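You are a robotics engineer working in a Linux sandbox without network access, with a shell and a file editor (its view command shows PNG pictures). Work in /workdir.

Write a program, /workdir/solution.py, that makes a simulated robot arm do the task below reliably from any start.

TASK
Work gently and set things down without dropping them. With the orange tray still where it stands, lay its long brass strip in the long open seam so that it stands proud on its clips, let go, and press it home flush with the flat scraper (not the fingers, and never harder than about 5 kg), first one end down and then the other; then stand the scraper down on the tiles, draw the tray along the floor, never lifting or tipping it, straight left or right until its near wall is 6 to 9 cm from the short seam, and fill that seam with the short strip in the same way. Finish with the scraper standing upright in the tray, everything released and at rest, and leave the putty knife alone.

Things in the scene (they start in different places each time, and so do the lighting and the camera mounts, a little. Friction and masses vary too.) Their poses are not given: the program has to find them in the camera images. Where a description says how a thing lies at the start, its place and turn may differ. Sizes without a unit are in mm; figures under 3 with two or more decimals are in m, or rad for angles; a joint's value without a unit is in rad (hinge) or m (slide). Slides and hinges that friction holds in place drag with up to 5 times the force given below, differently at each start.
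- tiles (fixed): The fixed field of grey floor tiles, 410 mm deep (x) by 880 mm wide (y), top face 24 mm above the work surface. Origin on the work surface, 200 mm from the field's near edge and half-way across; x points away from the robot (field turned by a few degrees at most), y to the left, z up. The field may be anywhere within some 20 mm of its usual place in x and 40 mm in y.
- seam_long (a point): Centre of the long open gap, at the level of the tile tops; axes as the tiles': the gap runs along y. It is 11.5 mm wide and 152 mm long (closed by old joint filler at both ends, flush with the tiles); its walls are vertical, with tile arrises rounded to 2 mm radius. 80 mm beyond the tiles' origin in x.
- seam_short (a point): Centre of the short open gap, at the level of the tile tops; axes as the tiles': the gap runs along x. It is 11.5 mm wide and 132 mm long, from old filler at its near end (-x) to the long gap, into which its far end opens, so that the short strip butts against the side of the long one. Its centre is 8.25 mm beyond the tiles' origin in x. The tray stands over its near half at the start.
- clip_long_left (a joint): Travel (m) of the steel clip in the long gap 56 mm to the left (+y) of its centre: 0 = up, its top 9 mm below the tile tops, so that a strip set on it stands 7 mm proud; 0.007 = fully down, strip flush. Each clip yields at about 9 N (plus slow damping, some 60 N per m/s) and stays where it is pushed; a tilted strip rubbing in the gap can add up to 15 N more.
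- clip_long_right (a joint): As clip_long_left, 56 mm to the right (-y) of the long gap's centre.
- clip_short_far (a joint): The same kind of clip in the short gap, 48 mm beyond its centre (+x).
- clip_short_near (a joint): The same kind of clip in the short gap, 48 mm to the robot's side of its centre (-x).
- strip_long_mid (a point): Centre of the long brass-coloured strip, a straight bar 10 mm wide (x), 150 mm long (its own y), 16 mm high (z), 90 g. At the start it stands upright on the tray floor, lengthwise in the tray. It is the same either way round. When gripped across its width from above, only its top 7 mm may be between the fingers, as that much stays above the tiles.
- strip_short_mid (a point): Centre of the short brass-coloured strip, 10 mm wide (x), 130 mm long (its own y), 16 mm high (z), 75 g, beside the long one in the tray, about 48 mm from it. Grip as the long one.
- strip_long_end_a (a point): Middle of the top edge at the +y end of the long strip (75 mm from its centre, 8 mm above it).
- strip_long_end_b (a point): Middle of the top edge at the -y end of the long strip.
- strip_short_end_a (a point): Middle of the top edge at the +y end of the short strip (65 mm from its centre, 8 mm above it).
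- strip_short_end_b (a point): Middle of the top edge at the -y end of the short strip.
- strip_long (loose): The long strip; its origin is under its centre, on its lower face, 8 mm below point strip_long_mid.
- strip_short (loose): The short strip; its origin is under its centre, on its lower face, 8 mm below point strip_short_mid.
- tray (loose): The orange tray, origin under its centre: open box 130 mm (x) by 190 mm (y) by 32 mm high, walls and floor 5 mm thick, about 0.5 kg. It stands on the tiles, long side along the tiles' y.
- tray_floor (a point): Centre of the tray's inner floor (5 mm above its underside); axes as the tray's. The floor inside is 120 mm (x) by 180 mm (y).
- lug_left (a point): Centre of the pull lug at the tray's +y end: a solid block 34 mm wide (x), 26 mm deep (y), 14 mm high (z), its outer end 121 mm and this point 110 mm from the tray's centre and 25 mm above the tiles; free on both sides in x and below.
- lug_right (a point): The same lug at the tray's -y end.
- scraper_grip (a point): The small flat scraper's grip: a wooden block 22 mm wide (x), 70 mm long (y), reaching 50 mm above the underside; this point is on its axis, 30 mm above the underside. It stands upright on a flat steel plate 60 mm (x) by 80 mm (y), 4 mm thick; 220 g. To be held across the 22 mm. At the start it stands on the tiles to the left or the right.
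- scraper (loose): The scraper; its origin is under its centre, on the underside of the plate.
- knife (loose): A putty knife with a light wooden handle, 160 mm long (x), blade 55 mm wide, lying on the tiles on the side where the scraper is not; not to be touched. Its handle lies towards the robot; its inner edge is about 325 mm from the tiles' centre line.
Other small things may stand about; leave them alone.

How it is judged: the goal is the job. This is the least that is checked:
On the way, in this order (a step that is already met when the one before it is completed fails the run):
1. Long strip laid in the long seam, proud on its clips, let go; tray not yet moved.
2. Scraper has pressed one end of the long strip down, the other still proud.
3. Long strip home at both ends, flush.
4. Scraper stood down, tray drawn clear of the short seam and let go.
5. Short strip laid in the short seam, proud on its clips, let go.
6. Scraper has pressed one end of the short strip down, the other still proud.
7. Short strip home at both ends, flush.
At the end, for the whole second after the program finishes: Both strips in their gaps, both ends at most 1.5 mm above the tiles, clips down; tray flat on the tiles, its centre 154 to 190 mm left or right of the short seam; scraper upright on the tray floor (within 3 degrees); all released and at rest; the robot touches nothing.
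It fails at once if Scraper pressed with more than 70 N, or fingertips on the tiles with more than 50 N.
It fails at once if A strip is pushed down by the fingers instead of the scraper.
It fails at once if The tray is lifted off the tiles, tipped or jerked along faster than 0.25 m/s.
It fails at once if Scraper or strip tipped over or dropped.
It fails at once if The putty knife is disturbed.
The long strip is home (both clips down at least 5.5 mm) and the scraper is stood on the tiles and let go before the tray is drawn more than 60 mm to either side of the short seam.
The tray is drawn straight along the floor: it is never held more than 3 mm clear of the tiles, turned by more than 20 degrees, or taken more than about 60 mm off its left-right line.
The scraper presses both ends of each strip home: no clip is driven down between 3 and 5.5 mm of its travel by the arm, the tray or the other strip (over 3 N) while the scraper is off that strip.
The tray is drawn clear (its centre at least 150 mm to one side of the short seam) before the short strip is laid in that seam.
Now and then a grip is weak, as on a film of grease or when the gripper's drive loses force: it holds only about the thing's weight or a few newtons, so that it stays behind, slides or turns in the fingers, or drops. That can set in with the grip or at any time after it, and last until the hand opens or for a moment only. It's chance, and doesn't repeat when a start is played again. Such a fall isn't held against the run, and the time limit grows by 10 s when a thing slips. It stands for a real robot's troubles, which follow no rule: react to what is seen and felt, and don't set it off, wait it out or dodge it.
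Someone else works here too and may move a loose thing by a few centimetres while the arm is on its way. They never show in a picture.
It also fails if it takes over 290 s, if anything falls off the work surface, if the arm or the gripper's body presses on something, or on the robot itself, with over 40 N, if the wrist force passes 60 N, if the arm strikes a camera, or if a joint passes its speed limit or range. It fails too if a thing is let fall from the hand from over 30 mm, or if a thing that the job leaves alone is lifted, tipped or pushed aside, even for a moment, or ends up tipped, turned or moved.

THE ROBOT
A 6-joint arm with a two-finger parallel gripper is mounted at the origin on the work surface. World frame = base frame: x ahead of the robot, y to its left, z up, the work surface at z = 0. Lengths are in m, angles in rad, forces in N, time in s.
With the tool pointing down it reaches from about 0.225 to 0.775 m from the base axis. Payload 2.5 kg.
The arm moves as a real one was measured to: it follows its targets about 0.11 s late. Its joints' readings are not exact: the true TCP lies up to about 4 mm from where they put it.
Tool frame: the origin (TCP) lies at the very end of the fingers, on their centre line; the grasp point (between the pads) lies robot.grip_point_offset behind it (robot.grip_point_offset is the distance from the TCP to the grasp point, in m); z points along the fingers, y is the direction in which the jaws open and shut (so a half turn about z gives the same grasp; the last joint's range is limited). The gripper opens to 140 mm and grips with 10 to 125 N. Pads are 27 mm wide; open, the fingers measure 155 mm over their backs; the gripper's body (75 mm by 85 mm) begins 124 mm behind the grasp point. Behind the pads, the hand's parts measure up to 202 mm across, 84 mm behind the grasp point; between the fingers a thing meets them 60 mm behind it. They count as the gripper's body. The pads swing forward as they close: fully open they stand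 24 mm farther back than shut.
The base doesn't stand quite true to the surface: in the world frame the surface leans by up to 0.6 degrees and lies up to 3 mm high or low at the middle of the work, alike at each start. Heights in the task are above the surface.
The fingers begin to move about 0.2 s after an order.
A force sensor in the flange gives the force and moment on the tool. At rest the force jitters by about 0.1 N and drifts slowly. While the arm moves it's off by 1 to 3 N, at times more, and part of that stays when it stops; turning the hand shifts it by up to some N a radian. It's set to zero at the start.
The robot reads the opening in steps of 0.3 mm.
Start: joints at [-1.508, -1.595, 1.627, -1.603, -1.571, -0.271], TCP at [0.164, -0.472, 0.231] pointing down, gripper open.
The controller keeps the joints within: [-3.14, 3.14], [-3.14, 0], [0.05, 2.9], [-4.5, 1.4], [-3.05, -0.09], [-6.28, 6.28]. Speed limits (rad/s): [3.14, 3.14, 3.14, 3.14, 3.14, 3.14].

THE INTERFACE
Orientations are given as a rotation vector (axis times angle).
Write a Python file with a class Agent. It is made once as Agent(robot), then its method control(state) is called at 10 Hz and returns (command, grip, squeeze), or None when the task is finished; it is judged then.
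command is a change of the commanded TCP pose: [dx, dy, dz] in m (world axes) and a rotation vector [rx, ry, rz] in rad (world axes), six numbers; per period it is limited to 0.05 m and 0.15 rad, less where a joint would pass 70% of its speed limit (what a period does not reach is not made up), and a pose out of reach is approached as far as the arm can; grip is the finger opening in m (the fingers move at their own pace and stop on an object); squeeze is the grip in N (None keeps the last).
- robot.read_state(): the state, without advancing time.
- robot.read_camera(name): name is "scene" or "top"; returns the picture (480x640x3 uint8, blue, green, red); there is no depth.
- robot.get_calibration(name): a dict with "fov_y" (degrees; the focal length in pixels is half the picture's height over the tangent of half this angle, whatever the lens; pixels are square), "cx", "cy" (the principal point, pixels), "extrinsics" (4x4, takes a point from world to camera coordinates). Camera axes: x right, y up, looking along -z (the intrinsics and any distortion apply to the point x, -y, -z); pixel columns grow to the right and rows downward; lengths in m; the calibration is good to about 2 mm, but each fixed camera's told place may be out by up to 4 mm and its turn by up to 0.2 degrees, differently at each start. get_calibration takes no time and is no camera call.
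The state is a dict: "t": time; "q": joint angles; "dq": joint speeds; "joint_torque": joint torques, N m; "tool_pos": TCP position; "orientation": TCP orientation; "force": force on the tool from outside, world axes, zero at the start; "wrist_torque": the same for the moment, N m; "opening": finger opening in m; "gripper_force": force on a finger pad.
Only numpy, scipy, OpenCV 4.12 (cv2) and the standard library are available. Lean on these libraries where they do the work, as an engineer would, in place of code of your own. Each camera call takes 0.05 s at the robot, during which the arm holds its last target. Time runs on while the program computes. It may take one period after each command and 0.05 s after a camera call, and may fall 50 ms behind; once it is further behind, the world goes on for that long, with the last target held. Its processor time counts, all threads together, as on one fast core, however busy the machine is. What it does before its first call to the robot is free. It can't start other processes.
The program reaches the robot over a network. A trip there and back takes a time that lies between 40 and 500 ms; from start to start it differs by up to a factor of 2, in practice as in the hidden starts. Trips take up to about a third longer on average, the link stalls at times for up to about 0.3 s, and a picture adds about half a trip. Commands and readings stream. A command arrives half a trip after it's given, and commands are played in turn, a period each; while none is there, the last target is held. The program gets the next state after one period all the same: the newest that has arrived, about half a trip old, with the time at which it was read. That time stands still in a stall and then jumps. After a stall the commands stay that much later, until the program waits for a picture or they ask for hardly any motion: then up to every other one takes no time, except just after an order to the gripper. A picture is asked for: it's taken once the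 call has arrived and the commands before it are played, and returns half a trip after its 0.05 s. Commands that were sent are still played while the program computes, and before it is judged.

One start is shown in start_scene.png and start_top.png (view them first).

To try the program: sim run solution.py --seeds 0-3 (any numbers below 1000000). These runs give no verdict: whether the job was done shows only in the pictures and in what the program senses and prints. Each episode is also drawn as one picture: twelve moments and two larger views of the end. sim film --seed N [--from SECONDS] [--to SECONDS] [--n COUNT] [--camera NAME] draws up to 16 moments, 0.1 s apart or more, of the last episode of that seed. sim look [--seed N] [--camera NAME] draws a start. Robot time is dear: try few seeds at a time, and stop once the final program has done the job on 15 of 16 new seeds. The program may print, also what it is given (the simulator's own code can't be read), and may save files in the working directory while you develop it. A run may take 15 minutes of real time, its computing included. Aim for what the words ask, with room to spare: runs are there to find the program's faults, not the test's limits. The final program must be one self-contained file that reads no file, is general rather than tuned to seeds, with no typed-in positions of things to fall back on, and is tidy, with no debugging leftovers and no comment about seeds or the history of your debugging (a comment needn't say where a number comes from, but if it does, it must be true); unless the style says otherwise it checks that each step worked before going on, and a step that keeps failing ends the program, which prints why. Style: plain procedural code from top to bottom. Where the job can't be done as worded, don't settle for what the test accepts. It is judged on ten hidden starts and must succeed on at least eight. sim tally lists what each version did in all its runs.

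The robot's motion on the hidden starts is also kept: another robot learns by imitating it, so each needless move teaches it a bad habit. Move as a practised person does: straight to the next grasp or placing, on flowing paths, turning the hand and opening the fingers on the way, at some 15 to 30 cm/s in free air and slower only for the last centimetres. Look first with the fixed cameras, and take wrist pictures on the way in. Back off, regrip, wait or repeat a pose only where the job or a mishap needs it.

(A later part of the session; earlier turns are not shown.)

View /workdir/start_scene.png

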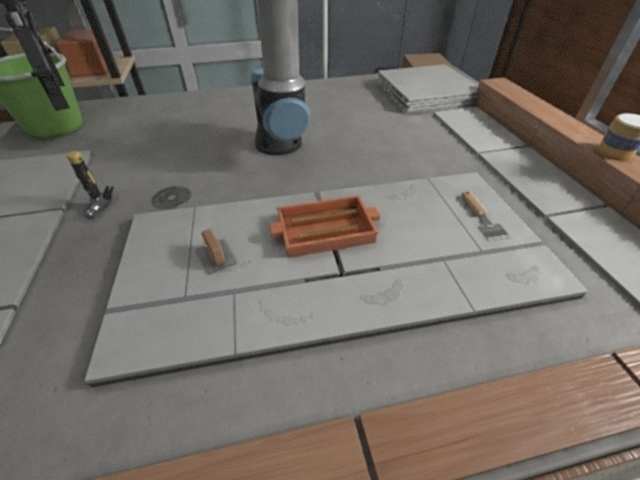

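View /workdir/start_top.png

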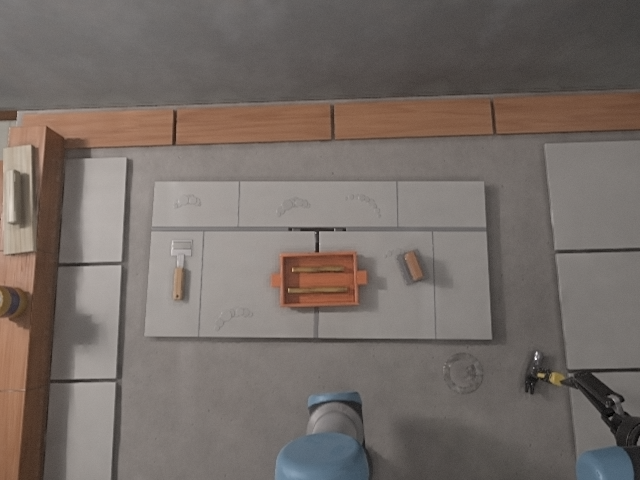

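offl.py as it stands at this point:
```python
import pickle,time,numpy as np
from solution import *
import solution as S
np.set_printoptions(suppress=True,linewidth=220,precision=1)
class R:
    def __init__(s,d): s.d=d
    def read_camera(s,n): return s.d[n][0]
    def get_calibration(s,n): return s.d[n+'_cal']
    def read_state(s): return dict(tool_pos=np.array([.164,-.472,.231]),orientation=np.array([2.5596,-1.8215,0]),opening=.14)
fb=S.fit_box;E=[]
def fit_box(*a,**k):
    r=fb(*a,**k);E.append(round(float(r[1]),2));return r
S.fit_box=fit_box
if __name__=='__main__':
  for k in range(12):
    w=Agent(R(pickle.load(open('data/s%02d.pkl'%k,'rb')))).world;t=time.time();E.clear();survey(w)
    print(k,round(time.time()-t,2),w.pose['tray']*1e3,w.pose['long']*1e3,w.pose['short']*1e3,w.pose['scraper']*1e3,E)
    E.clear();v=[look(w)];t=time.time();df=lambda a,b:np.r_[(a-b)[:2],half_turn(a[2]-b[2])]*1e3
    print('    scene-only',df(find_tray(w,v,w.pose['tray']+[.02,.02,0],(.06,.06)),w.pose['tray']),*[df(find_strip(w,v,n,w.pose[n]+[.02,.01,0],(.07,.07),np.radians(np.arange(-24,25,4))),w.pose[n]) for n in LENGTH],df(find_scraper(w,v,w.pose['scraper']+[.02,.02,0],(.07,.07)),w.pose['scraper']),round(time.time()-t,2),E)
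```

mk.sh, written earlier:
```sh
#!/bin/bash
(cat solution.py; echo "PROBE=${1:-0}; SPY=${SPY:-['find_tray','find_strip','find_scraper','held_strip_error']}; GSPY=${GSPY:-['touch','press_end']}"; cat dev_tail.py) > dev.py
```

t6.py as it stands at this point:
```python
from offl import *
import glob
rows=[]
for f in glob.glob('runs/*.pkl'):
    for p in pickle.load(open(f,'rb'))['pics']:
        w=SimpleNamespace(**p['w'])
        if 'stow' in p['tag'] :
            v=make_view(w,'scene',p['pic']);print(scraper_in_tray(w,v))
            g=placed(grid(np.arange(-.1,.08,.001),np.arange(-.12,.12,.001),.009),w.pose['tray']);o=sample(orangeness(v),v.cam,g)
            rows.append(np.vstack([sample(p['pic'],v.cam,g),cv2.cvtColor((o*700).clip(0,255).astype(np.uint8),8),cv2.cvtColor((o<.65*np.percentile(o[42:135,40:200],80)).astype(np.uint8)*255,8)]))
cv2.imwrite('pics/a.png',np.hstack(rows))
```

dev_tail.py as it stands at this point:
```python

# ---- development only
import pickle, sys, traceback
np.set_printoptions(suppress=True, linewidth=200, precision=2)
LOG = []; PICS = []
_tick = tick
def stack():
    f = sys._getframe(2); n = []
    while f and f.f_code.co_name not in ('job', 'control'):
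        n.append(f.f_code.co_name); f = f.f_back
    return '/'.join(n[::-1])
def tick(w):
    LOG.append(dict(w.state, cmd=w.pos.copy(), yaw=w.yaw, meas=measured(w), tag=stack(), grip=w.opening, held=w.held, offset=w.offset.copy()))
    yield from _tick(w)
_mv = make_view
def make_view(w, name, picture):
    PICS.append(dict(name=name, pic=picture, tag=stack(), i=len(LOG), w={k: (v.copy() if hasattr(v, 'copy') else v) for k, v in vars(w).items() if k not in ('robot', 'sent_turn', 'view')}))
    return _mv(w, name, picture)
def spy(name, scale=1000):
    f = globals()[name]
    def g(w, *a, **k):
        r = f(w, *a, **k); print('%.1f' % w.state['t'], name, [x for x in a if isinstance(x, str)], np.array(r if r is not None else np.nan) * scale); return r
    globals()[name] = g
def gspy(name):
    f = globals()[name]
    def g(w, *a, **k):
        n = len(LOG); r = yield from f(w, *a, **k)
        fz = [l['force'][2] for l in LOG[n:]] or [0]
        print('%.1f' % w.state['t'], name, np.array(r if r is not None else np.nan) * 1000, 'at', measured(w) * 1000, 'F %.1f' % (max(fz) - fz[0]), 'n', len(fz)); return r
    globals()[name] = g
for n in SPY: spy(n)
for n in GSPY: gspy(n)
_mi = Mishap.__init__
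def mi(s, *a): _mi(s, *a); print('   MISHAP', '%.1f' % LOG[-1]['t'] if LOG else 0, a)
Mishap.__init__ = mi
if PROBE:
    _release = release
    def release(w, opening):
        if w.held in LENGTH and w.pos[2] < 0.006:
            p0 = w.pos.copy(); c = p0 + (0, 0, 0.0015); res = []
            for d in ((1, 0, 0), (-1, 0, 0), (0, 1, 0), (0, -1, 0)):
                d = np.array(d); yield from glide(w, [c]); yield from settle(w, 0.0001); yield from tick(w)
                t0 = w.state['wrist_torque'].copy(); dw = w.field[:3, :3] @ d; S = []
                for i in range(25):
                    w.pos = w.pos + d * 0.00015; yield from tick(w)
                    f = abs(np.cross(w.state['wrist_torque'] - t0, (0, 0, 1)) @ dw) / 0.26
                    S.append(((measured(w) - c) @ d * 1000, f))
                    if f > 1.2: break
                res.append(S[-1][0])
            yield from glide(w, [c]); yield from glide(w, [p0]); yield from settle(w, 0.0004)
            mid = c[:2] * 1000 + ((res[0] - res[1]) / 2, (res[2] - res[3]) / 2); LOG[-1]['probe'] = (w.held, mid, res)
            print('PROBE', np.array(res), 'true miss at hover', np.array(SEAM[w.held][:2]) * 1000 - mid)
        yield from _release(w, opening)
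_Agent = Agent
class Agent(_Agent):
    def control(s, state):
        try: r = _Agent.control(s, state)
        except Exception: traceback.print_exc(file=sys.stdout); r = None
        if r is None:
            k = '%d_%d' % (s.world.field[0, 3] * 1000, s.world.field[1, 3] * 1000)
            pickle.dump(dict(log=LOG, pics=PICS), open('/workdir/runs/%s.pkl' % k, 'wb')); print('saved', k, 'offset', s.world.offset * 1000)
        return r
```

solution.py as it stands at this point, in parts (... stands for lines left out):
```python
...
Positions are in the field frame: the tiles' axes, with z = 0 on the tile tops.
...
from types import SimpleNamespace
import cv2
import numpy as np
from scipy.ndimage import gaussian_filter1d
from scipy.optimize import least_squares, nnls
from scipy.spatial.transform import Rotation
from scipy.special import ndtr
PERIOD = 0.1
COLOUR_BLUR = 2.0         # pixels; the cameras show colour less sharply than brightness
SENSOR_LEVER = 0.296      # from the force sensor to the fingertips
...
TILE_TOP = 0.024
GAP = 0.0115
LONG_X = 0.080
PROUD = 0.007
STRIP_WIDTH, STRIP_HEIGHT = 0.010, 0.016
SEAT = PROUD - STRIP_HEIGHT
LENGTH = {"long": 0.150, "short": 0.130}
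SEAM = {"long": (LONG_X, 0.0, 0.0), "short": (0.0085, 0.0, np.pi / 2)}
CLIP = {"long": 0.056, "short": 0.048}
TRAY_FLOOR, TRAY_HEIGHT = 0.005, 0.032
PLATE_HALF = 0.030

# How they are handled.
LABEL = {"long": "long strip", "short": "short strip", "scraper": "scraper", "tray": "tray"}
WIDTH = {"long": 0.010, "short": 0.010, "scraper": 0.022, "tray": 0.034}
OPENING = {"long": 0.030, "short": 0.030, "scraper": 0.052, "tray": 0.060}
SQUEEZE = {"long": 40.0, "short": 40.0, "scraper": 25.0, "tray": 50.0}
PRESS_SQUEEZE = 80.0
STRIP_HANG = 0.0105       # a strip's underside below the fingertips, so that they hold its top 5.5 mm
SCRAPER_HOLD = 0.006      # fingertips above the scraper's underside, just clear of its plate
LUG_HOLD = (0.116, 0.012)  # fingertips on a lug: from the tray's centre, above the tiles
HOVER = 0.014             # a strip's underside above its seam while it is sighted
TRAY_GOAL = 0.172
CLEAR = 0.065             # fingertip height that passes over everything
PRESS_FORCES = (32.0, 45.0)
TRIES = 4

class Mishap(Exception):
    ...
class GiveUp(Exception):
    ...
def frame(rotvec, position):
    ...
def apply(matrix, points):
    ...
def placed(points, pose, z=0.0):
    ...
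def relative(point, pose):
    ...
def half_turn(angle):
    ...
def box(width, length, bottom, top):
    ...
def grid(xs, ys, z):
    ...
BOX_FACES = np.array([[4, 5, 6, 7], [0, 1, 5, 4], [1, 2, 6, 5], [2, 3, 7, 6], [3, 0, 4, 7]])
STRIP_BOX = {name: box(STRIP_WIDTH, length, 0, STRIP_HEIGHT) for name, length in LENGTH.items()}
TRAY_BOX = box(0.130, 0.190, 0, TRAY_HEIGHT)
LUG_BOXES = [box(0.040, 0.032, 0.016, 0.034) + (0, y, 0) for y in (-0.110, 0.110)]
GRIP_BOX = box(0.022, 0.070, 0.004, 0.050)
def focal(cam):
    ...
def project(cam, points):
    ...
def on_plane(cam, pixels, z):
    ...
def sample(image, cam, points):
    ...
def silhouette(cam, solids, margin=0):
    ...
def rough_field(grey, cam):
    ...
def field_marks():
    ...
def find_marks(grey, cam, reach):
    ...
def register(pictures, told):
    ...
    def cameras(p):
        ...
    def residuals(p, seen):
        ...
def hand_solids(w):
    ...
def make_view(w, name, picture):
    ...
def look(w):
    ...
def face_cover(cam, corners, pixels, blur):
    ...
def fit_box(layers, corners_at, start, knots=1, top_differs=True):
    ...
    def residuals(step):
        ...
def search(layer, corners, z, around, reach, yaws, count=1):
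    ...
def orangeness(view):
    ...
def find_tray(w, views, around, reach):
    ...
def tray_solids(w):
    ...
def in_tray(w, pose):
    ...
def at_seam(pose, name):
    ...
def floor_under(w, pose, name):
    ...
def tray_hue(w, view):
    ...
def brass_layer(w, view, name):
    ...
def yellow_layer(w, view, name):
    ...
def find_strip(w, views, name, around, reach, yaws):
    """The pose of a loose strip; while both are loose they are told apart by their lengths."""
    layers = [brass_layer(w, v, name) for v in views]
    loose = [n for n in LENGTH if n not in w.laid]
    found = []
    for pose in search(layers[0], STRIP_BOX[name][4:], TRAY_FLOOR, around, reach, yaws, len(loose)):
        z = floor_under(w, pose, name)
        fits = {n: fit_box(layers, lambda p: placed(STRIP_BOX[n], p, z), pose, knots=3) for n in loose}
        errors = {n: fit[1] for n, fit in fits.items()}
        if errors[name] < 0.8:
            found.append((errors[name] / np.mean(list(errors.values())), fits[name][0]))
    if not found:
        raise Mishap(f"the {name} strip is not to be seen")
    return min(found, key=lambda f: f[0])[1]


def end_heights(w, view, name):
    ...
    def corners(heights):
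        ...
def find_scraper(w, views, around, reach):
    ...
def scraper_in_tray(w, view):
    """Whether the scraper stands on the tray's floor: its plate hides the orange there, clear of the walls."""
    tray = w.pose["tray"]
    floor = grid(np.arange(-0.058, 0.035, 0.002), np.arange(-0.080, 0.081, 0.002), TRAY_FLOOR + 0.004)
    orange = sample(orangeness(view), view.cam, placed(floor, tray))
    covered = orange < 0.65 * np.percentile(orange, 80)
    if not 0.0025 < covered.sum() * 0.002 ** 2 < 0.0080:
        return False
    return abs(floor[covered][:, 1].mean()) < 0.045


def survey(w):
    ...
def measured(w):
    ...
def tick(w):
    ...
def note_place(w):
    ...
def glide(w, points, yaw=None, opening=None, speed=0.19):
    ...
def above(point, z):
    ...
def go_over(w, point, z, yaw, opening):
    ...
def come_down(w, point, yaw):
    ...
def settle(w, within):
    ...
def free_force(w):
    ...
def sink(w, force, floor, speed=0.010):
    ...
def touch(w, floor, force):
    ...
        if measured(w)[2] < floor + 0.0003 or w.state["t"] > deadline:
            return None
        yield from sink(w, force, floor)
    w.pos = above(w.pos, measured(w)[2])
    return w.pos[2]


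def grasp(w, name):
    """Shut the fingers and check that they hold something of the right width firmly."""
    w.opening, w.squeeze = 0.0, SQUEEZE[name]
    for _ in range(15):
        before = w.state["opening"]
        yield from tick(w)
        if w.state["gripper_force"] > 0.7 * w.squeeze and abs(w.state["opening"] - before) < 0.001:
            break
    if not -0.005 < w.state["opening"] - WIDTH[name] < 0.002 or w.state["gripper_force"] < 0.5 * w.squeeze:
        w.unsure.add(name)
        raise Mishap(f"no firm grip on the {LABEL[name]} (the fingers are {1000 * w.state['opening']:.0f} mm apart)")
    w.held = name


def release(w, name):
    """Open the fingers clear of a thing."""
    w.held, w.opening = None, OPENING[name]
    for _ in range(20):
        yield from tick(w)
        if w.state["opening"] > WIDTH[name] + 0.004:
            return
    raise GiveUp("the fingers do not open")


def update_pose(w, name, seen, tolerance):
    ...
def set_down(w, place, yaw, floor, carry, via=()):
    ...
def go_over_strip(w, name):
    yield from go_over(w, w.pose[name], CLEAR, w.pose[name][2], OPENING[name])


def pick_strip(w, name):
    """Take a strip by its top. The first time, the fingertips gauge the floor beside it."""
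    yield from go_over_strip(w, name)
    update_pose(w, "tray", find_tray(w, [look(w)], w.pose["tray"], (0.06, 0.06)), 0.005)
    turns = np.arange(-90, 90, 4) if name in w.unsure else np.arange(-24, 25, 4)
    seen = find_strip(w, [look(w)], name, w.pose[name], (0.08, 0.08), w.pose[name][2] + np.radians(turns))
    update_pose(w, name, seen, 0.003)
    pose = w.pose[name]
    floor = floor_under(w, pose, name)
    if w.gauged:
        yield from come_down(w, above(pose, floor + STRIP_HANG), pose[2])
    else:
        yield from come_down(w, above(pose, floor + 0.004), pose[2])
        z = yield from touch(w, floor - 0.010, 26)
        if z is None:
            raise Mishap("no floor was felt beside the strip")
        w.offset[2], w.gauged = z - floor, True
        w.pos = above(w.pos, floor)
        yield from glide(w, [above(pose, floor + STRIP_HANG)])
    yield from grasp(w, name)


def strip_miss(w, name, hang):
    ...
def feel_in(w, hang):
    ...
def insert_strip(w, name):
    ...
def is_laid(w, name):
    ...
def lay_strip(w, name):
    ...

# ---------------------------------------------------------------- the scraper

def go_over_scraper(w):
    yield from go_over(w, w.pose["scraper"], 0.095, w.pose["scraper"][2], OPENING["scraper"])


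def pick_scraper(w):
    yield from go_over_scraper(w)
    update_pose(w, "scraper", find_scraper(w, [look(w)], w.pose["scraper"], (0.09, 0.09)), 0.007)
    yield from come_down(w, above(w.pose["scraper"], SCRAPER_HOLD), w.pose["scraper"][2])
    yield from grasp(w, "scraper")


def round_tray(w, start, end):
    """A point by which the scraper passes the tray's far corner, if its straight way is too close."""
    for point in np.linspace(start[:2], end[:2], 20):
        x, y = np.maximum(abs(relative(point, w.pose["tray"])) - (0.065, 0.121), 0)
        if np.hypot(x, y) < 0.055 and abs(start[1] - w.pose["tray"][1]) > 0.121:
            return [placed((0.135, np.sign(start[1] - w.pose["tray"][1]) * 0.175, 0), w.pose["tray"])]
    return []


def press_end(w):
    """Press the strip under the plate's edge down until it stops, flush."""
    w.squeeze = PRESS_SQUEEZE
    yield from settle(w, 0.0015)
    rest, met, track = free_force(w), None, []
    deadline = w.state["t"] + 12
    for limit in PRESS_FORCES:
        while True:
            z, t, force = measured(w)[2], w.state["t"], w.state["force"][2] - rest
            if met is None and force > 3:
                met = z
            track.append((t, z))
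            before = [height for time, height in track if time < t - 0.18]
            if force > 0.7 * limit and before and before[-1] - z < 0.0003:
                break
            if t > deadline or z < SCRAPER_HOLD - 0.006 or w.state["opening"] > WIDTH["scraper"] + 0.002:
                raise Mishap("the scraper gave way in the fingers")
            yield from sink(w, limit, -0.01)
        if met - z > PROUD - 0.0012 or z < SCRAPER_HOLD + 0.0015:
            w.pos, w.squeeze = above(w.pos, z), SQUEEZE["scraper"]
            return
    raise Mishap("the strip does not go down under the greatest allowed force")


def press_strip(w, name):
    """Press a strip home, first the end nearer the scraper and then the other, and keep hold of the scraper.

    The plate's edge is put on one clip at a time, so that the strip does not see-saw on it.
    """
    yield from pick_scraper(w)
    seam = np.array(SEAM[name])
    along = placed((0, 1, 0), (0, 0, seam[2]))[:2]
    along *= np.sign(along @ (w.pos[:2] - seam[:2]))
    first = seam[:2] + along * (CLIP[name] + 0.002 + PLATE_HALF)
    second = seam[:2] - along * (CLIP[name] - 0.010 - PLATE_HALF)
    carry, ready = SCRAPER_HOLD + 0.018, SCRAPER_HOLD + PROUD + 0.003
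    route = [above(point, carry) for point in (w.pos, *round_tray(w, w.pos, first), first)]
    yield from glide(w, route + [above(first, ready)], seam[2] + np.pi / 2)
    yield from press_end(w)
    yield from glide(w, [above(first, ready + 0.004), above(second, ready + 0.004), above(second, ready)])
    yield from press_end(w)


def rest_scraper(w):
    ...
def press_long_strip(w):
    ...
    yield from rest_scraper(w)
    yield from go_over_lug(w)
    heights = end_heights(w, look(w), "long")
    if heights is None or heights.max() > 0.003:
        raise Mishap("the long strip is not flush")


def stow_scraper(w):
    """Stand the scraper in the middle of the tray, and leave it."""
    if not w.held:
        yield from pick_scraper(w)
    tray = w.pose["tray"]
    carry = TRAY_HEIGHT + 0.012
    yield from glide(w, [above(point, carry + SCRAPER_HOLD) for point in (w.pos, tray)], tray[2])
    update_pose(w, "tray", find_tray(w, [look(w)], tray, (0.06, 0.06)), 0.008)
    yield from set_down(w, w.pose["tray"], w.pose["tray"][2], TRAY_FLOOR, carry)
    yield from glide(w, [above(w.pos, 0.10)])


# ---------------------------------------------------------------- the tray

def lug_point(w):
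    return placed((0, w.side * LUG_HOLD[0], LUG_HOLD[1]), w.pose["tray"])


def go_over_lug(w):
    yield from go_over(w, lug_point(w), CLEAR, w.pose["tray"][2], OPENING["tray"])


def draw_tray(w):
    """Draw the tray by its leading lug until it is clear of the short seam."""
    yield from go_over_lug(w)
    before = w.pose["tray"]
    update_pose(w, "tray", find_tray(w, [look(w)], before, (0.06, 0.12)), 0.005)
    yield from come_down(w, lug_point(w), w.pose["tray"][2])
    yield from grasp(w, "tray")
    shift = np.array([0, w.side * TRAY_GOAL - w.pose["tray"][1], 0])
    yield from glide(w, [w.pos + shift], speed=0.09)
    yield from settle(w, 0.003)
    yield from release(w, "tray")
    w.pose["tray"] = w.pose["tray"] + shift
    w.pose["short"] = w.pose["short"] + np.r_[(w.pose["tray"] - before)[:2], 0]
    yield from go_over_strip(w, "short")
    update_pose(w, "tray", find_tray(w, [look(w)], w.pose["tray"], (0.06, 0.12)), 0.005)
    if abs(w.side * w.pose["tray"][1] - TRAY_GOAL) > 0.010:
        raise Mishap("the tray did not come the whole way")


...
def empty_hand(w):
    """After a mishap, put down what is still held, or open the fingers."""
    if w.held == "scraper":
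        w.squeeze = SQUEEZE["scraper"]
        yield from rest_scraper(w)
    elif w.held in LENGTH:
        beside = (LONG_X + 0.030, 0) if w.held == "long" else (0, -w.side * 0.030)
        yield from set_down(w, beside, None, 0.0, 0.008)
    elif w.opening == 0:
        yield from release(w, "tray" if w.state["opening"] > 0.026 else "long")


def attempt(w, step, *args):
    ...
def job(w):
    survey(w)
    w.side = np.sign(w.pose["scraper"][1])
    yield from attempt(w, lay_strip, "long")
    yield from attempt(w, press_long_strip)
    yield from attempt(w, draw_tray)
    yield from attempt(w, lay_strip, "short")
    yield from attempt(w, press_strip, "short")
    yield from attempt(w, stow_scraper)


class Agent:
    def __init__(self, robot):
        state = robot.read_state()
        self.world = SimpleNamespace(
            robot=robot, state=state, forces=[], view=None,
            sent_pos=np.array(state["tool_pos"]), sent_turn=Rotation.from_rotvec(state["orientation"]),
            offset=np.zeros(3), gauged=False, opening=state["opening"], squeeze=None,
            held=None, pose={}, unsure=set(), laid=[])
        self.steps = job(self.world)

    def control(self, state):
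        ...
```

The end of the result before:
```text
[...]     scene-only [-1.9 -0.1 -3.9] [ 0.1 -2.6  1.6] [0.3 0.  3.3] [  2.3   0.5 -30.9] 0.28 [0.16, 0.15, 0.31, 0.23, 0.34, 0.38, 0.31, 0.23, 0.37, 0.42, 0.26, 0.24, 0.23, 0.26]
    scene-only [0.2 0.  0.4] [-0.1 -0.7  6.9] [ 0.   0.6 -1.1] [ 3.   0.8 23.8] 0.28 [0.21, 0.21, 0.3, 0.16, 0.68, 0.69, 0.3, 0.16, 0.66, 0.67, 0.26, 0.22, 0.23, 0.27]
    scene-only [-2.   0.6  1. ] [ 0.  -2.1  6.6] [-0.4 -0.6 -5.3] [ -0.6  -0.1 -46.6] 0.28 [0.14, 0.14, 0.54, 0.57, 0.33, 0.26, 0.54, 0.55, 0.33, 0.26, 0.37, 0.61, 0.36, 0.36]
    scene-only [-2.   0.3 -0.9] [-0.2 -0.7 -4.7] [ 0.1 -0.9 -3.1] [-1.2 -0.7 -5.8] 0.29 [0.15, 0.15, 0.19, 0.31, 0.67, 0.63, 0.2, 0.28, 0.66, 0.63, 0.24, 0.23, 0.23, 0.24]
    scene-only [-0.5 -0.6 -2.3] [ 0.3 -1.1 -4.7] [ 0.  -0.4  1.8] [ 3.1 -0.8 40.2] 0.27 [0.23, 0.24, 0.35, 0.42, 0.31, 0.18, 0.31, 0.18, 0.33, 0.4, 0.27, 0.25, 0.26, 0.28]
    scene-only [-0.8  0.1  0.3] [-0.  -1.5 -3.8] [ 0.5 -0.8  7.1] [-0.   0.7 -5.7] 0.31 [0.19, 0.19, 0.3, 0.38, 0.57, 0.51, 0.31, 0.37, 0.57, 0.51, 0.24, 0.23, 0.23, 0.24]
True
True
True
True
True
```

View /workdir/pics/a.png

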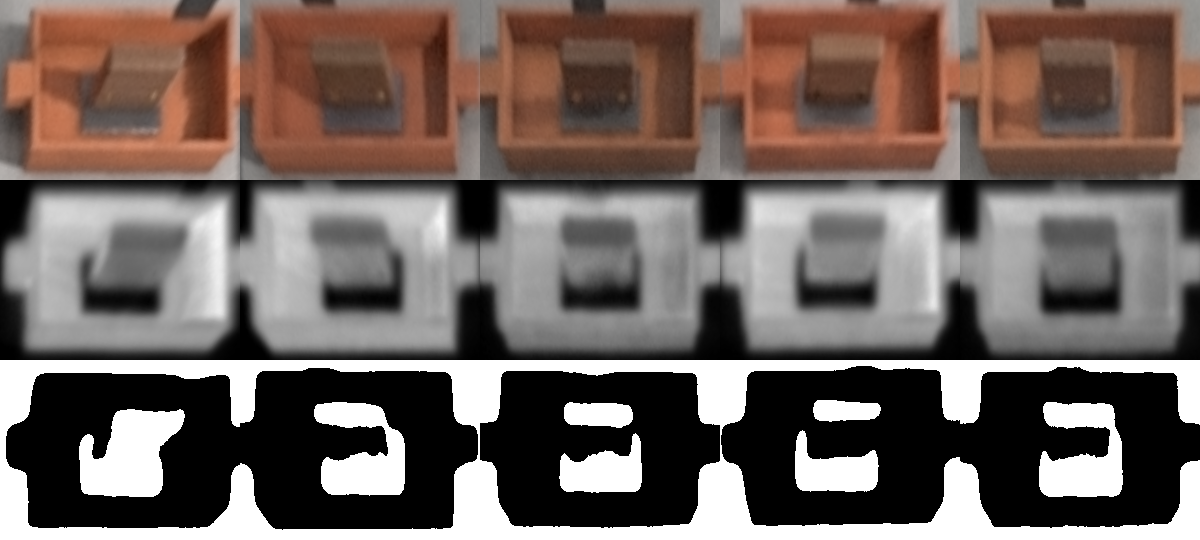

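```bash
cd /workdir; python3 - <<'E'
s=open('solution.py').read()
def rep(a,b):
    global s
    assert s.count(a)==1,(s.count(a),a); s=s.replace(a,b)
def between(a,b,new):
    global s
    i=s.index(a);j=s.index(b,i);s=s[:i]+new+s[j:]
rep("0.0025 < covered","0.0012 < covered")
between("    for pose in search(layers[0], STRIP_BOX","        errors =",'''    rough = search(layers[0], STRIP_BOX[name][4:], TRAY_FLOOR, around, reach, yaws, len(loose))
    for pose in rough:
        z = floor_under(w, pose, name)
        beside = [placed(STRIP_BOX["long"], other, TRAY_FLOOR) for other in rough if other is not pose]
        alone = [(cam, brass, ignore | silhouette(cam, beside, 4), None) for cam, brass, ignore, _ in layers]
        fits = {n: fit_box(alone, lambda p: placed(STRIP_BOX[n], p, z), pose, knots=3) for n in loose}
''')
rep('"scraper": 25.0','"scraper": 18.0')
rep("    w.opening, w.squeeze = 0.0, SQUEEZE[name]\n","    w.opening, w.squeeze, w.shut_on = 0.0, SQUEEZE[name], name\n")
rep("    w.held, w.opening = None, OPENING[name]\n","    w.held, w.shut_on, w.opening = None, None, opening_for(w, name)\n")
rep('''    elif w.opening == 0:
        yield from release(w, "tray" if w.state["opening"] > 0.026 else "long")''','''    elif w.shut_on:
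        yield from release(w, w.shut_on)''')
rep("held=None, pose","held=None, shut_on=None, pose")
rep("def grasp(w, name):",'''def opening_for(w, name):
    """The opening with which to go round a thing; less for a strip close to a wall or to the other strip."""
    pose = w.pose[name]
    if name not in LENGTH or not in_tray(w, pose):
        return OPENING[name]
    room = [0.060 - abs(relative(pose, w.pose["tray"])[0])]
    room += [abs(relative(pose, w.pose[n])[0]) - STRIP_WIDTH / 2 for n in LENGTH if n != name and n not in w.laid]
    return np.clip(2 * (min(room) - 0.012), 0.017, OPENING[name])


def grasp(w, name):''')
rep("w.pose[name][2], OPENING[name])","w.pose[name][2], opening_for(w, name))")
rep("    floor = floor_under(w, pose, name)\n    if w.gauged","    floor, w.opening = floor_under(w, pose, name), opening_for(w, name)\n    if w.gauged")
between("def pick_scraper","def round_tray",'''def pick_scraper(w):
    """Take the scraper by its grip. If it was lost it may stand on a strip, so then its plate is felt for."""
    yield from go_over_scraper(w)
    lost = "scraper" in w.unsure
    update_pose(w, "scraper", find_scraper(w, [look(w)], w.pose["scraper"], (0.09, 0.09)), 0.007)
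    pose = w.pose["scraper"]
    if lost and np.hypot(pose[0] - 0.04, pose[1]) < 0.14:
        yield from come_down(w, above(pose, SCRAPER_HOLD + PROUD + 0.002), pose[2])
        if (yield from touch(w, SCRAPER_HOLD, 16)) is not None:
            yield from glide(w, [w.pos + (0, 0, 0.003)])
    else:
        yield from come_down(w, above(pose, SCRAPER_HOLD), pose[2])
    yield from grasp(w, "scraper")


''')
rep('''            if t > deadline or z < SCRAPER_HOLD - 0.006 or w.state["opening"] > WIDTH["scraper"] + 0.002:
''','''            loose = w.state["opening"] > WIDTH["scraper"] + 0.002 or w.state["gripper_force"] < 8
            if loose or t > deadline or z < SCRAPER_HOLD - 0.006:
''')
rep('''    carry, ready = SCRAPER_HOLD + 0.018, SCRAPER_HOLD + PROUD + 0.003
    route = [above(point, carry) for''','''    ready = SCRAPER_HOLD + PROUD + 0.003
    route = [above(point, SCRAPER_CARRY + SCRAPER_HOLD) for''')
rep("LUG_HOLD =","SCRAPER_CARRY = 0.047     # high enough that a scraper left behind leaves the fingers instead of being dragged\nLUG_HOLD =")
between("def stow_scraper","# ---------------------------------------------------------------- the tray",'''def stow_scraper(w):
    """Stand the scraper in the middle of the tray, and leave it."""
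    if not w.held:
        yield from go_over_scraper(w)
        if in_tray(w, w.pose["scraper"]) and scraper_in_tray(w, look(w)):
            return
        yield from pick_scraper(w)
    tray = w.pose["tray"]
    yield from glide(w, [above(point, SCRAPER_CARRY + SCRAPER_HOLD) for point in (w.pos, tray)], tray[2])
    update_pose(w, "tray", find_tray(w, [look(w)], tray, (0.06, 0.06)), 0.008)
    yield from set_down(w, w.pose["tray"], w.pose["tray"][2], TRAY_FLOOR, SCRAPER_CARRY)
    yield from glide(w, [above(w.pos, 0.095)])
    if not scraper_in_tray(w, look(w)):
        raise Mishap("the scraper does not stand in the tray")


''')
rep('''    yield from go_over_strip(w, "short")
''','''    if "short" in w.laid:
        yield from go_over_lug(w)
    else:
        yield from go_over_strip(w, "short")
''')
rep('''    if abs(w.side * w.pose["tray"][1] - TRAY_GOAL) > 0.010:
''','''    if not tray_in_place(w):
''')
rep("def draw_tray(w):",'''def tray_in_place(w):
    return abs(w.side * w.pose["tray"][1] - TRAY_GOAL) < 0.010


def draw_tray(w):''')
rep("    yield from attempt(w, stow_scraper)\n","    yield from attempt(w, stow_scraper)\n    if not tray_in_place(w):\n        yield from attempt(w, draw_tray)\n    print(\"Done.\")\n")
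open('solution.py','w').write(s)
E
python3 offl.py | cut -c1-220 | grep scene; python3 - <<'E'
import pickle,glob,numpy as np
np.set_printoptions(suppress=True,linewidth=220,precision=1)
for f in glob.glob('runs/*.pkl'):
    L=[l for l in pickle.load(open(f,'rb'))['log'] if l['tag'].startswith('attempt/draw_tray/') and 'go_over' not in l['tag'] and 'come' not in l['tag']]
    if L: print(f,np.array([l['force'][2] for l in L]),'\n   dz',np.array([(l['meas']-l['cmd'])[2]*1e3 for l in L])[::2].round(2).tolist())
E
```

```text
    scene-only [-2.1 -0.3  0.3] [-0.3  0.6  3.3] [-0.1 -0.2 -3.3] [1.7 1.1 5.9] 0.29 [0.16, 0.16, 0.22, 0.36, 0.29, 0.19, 0.3, 0.19, 0.23, 0.36, 0.18, 0.12, 0.13, 0.18]
    scene-only [0.1 0.3 4.9] [ 0.6  0.4 -1.3] [0.1 0.1 1.8] [  0.3   1.5 -33. ] 0.33 [0.25, 0.24, 0.17, 0.3, 0.34, 0.21, 0.17, 0.29, 0.32, 0.21, 0.3, 0.68, 0.3, 0.3]
    scene-only [-2.3  0.2  0.5] [-0.1 -0.8 -2.6] [ 0.1 -1.  -0. ] [  2.   -0.3 -45.7] 0.33 [0.16, 0.16, 0.18, 0.32, 0.4, 0.27, 0.19, 0.29, 0.4, 0.28, 0.21, 0.18, 0.21, 0.21]
    scene-only [-1.7 -0.   0.8] [-0.3 -1.  -0.4] [-0.1 -0.3 -0.9] [  1.7   0.4 -30.5] 0.34 [0.19, 0.19, 0.3, 0.17, 0.24, 0.33, 0.3, 0.17, 0.24, 0.33, 0.32, 0.3, 0.29, 0.32]
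    scene-only [-1.8  0.5  2.1] [-0.1 -0.9  8.2] [ 0.  -0.8  6.8] [  1.4  -0.4 -61.4] 0.3 [0.18, 0.18, 0.36, 0.18, 0.22, 0.36, 0.28, 0.17, 0.23, 0.36, 0.28, 0.42, 0.26, 0.27]
    scene-only [-1.6  0.6  4.9] [-0.  -0.5  0.3] [ 0.  -0.6  2.5] [  2.4   0.6 -29.3] 0.29 [0.15, 0.14, 0.21, 0.33, 0.34, 0.3, 0.2, 0.31, 0.35, 0.29, 0.25, 0.24, 0.24, 0.25]
    scene-only [-1.9 -0.1 -3.9] [ 0.1 -1.8  2. ] [0.2 0.1 1.3] [  2.3   0.5 -30.9] 0.29 [0.16, 0.15, 0.3, 0.22, 0.26, 0.33, 0.3, 0.22, 0.26, 0.33, 0.26, 0.24, 0.23, 0.26]
    scene-only [0.2 0.  0.4] [ 0.  -0.7 -3.8] [ 0.2  0.3 -5.7] [ 3.   0.8 23.8] 0.3 [0.21, 0.21, 0.26, 0.11, 0.15, 0.28, 0.26, 0.11, 0.15, 0.28, 0.26, 0.22, 0.23, 0.27]
    scene-only [-2.   0.6  1. ] [ 0.1 -1.4  5.7] [-0.2 -0.5 -1.9] [ -0.6  -0.1 -46.6] 0.33 [0.14, 0.14, 0.29, 0.37, 0.28, 0.19, 0.26, 0.35, 0.28, 0.19, 0.37, 0.61, 0.36, 0.36]
    scene-only [-2.   0.3 -0.9] [-0.1 -0.6 -3.5] [-0.  -0.7 -7.6] [-1.2 -0.7 -5.8] 0.33 [0.15, 0.15, 0.15, 0.29, 0.31, 0.19, 0.15, 0.27, 0.3, 0.18, 0.24, 0.23, 0.23, 0.24]
    scene-only [-0.5 -0.6 -2.3] [-0.  -1.  -3.4] [-0.  -0.3 -1.1] [ 3.1 -0.8 40.2] 0.3 [0.23, 0.24, 0.21, 0.36, 0.29, 0.15, 0.29, 0.15, 0.22, 0.36, 0.27, 0.25, 0.26, 0.28]
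    scene-only [-0.8  0.1  0.3] [ 0.1 -1.1 -2.8] [ 0.4 -0.8  8.6] [-0.   0.7 -5.7] 0.36 [0.19, 0.19, 0.27, 0.38, 0.37, 0.27, 0.28, 0.37, 0.37, 0.27, 0.24, 0.23, 0.23, 0.24]
runs/585_-21.pkl [-0.9 -0.3 -0.8 -0.4 -1.   3.2  4.4  3.4  3.5  2.7  3.1  1.9  2.1  2.8  0.6  0.6 -0.1 -0.  -1.3 -0.1 -1.5 -1.2 -0.9 -2.2 -2.4 -2.8 -2.4 -2.3 -2.3 -2.1 -0.2] 
   dz [22.21, 2.31, 0.01, 0.29, 0.27, 0.27, 0.24, 0.17, 0.1, 0.03, -0.05, -0.12, -0.19, -0.2, -0.2, -0.21]
runs/513_-59.pkl [ 0.3  0.8 -0.4 -0.6 -0.4  4.7  6.2  5.8  6.1  9.3  7.3  7.8  6.4  7.2  5.6  5.6  6.3  3.8  3.9  3.7  2.7  1.5  3.   2.   1.3  0.9  1.8  2.   1.8  2.4  2.   1.9  2.3] 
   dz [23.29, 3.02, 0.02, 0.38, 0.38, 0.37, 0.35, 0.27, 0.24, 0.18, 0.13, 0.07, 0.02, 0.06, 0.04, 0.05, 0.05]
runs/579_33.pkl [ 0.4  0.2 -0.3 -0.1  0.   4.9  4.5  4.5  5.5  6.   6.4  5.5  4.8  5.5  5.3  5.3  5.3  5.1  5.2  5.2  5.9  5.4  4.9  5.2  3.9  5.1  4.7  4.5  5.4  5.1  5.1  4.9 -1.4 -1.4] 
   dz [15.0, 0.85, -0.0, 0.37, 0.36, 0.36, 0.36, 0.37, 0.36, 0.35, 0.34, 0.33, 0.32, 0.3, 0.3, 0.31, 0.3]
runs/510_-86.pkl [ 0.3 -0.2 -0.2  0.6  3.8  6.6  6.3  6.6  6.   6.6  5.8  5.7  6.1  6.3  5.8  4.2  5.1  4.5  3.5  4.5  3.6  2.1  3.4  3.8  2.9  3.5  3.4  3.6  3.7] 
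   dz [15.0, 0.9, 0.06, 0.48, 0.48, 0.47, 0.46, 0.41, 0.35, 0.3, 0.25, 0.22, 0.25, 0.25, 0.25]
runs/567_26.pkl [-0.1 -0.6 -1.2 -0.1 -0.4  4.8  5.   4.9  5.7  5.6  5.2  4.3  4.4  4.8  4.   4.4  2.7  1.3  1.   0.2  0.4 -0.2 -0.7  1.   0.8 -0.6  1.3  0.3 -0.3 -0.2] 
   dz [17.96, 1.73, 0.0, 0.33, 0.32, 0.32, 0.29, 0.24, 0.14, 0.08, 0.02, -0.04, -0.01, -0.04, -0.03]
```

```bash
cd /workdir; python3 - <<'E'
s=open('solution.py').read()
s=s.replace('''    yield from glide(w, [w.pos + shift], speed=0.09)
''','''    # Sinking a little on the way keeps the lug pressed down rather than raised if the floor is misjudged.
    yield from glide(w, [w.pos + shift - (0, 0, 0.0004)], speed=0.09)
''')
open('solution.py','w').write(s)
d=open('dev_tail.py').read()
d=d.replace("_mi = Mishap","""_up = update_pose
def update_pose(w, name, seen, tol):
    o = w.pose[name].copy(); _up(w, name, seen, tol)
    if (w.pose[name] != o).any(): print('%.1f' % w.state['t'], 'MOVED', name, o * 1000, '->', seen * 1000)
_mi = Mishap""").replace("Mishap.__init__ = mi\n","")
open('dev_tail.py','w').write(d)
E
mkdir -p old3; mv runs/* old3/; sed -i "s/GSPY=\${GSPY:-.*}\"/GSPY=\${GSPY:-['feel_in','press_end']}\"/; s/SPY=\${SPY:-\['find[^}]*}/SPY=\${SPY:-[]}/" mk.sh; cat mk.sh; ./mk.sh; sim run dev.py --seeds 1,12-18 | grep -v drawn
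```

```text
#!/bin/bash
(cat solution.py; echo "PROBE=${1:-0}; SPY=${SPY:-[]}; GSPY=${GSPY:-['feel_in','press_end']}"; cat dev_tail.py) > dev.py
seed 1: ran (64.29 s, 1.49 s of it while the program computed)
  peaks (forces smoothed over 0.04 s; joint_speed as a share of its limit): {'wrist_N': 24.97, 'joint_speed': 0.49}
  printed:
    13.4 feel_in -9.333212920773391 at [80.5  -0.21  1.17] F 0.5 n 29
    22.4 press_end nan at [80.98 88.29  6.92] F 19.3 n 27
    26.1 press_end nan at [ 81.12 -16.59   7.33] F 22.3 n 26
    44.5 feel_in -8.680309080903617 at [11.71 -2.5   1.82] F 0.7 n 34
    53.3 press_end nan at [89.83 -0.14  5.81] F 22.6 n 30
    57.5 press_end nan at [ 1.24 -0.26  6.31] F 18.2 n 32
    Done.
    saved 551_28 offset [ 0.    0.   -1.05]
seed 12: stopped at 5.55 s: the force at the wrist passed 60 N (5.55 s, 0.83 s of it while the program computed)
  peaks (forces smoothed over 0.04 s; joint_speed as a share of its limit): {'wrist_N': 65.96, 'joint_speed': 0.29}
  printed:
    4.3 MOVED long [-33.84  -7.65 -32.18] -> [   0.36   67.17 -108.22]
seed 13: ran (63.42 s, 1.38 s of it while the program computed)
  peaks (forces smoothed over 0.04 s; joint_speed as a share of its limit): {'wrist_N': 26.15, 'joint_speed': 0.49}
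  printed:
    14.0 feel_in -9.541891210205506 at [79.82  0.35  0.96] F 0.0 n 26
    22.9 press_end nan at [81.02 88.51  5.56] F 20.9 n 31
    27.3 press_end nan at [ 81.21 -16.4    5.86] F 21.4 n 33
    37.6 MOVED short [-88.06 171.4  -52.95] -> [-86.35 168.34 -45.88]
    45.4 feel_in -9.252026303530288 at [ 6.13 -0.53  1.25] F 1.3 n 32
    53.5 press_end nan at [89.75  0.05  6.32] F 20.0 n 23
    57.2 press_end nan at [ 1.33 -0.02  6.82] F 21.3 n 27
    Done.
    saved 571_82 offset [ 0.    0.   -3.45]
seed 14: ran (72.71 s, 1.7 s of it while the program computed)
  peaks (forces smoothed over 0.04 s; joint_speed as a share of its limit): {'wrist_N': 25.86, 'joint_speed': 0.43}
  printed:
    13.6 feel_in -9.276034947437843 at [81.64  0.52  1.22] F 0.3 n 28
    19 s: the scraper slipped out of the fingers.
    20.7 MOVED scraper [  -31.88  -331.31 -1082.1 ] -> [ -53.64 -347.71 -945.52]
    23 s: the scraper slipped out of the fingers.
    24.7 MOVED scraper [  -34.99  -323.63 -1193.93] -> [  -42.47  -336.65 -1064.07]
    31.4 press_end nan at [ 80.77 -88.78   5.54] F 20.5 n 28
    35.3 press_end nan at [81.16 16.13  5.44] F 22.5 n 28
    53.8 feel_in -9.369024704049707 at [ 9.54 -2.66  1.13] F 0.0 n 36
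    62.5 press_end nan at [89.45 -0.18  6.46] F 20.0 n 27
    66.5 press_end nan at [ 1.21 -0.31  6.88] F 21.4 n 30
    Done.
    saved 571_-20 offset [ 0.    0.   -3.51]
seed 15: ran (64.99 s, 1.4 s of it while the program computed)
  peaks (forces smoothed over 0.04 s; joint_speed as a share of its limit): {'wrist_N': 24.55, 'joint_speed': 0.54}
  printed:
    13.5 feel_in -9.261743843656477 at [80.54  0.49  1.24] F 0.1 n 30
    22.4 press_end nan at [80.93 88.3   5.96] F 18.2 n 28
    26.6 press_end nan at [ 81.06 -16.64   6.22] F 21.0 n 30
    45.2 feel_in -8.619893988315031 at [8.99 0.51 1.88] F 0.7 n 37
    53.9 press_end nan at [89.77 -0.12  5.85] F 23.1 n 29
    58.2 press_end nan at [ 1.27 -0.3   6.24] F 21.3 n 33
    Done.
    saved 517_-53 offset [ 0.    0.   -2.16]
seed 16: ran (61.67 s, 1.37 s of it while the program computed)
  peaks (forces smoothed over 0.04 s; joint_speed as a share of its limit): {'wrist_N': 26.51, 'joint_speed': 0.52}
  printed:
    12.5 feel_in -9.288944028312763 at [80.11  0.7   1.21] F 0.5 n 24
    20.9 press_end nan at [81.17 88.39  5.89] F 22.4 n 23
    24.3 press_end nan at [ 81.15 -16.57   6.17] F 22.2 n 23
    42.1 feel_in -8.678043571598453 at [8.04 0.24 1.82] F 1.2 n 32
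    51.2 press_end nan at [89.77 -0.06  5.86] F 20.9 n 29
    55.3 press_end nan at [ 1.32 -0.17  6.23] F 20.4 n 31
    Done.
    saved 590_13 offset [ 0.    0.   -1.63]
seed 17: ran (73.21 s, 1.66 s of it while the program computed)
  peaks (forces smoothed over 0.04 s; joint_speed as a share of its limit): {'wrist_N': 24.72, 'joint_speed': 0.55}
  printed:
    14.2 feel_in -9.37850610287255 at [80.48  0.26  1.12] F 0.0 n 30
    23.6 press_end nan at [ 80.93 -88.43   6.16] F 19.1 n 30
    27.9 press_end nan at [81.13 16.25  6.01] F 20.9 n 33
    47.1 feel_in -9.334767827129365 at [10.85 -2.24  1.17] F 1.4 n 40
    52 s: the scraper slipped out of the fingers.
    53.2 MOVED scraper [   85.42   125.66 -1882.29] -> [  83.26  132.24 1444.33]
    62.7 press_end nan at [89.78  0.07  6.44] F 19.0 n 28
    66.9 press_end nan at [ 1.28 -0.09  6.92] F 20.1 n 32
    Done.
    saved 524_61 offset [ 0.    0.   -1.72]
seed 18: ran (63.37 s, 1.32 s of it while the program computed)
  peaks (forces smoothed over 0.04 s; joint_speed as a share of its limit): {'wrist_N': 25.87, 'joint_speed': 0.38}
  printed:
    13.0 feel_in -9.383289252204497 at [78.36  1.86  1.12] F 0.4 n 27
    22.1 press_end nan at [ 81.   -88.6    5.98] F 18.7 n 24
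    25.7 press_end nan at [81.11 16.31  5.93] F 21.2 n 25
    44.0 feel_in -9.47354104535031 at [ 6.09 -1.05  1.03] F 0.1 n 35
    52.8 press_end nan at [89.7  -0.03  6.45] F 19.7 n 29
    57.1 press_end nan at [ 1.35 -0.11  6.99] F 23.2 n 33
    Done.
    saved 568_29 offset [ 0.   0.  -0.7]
8 run
```

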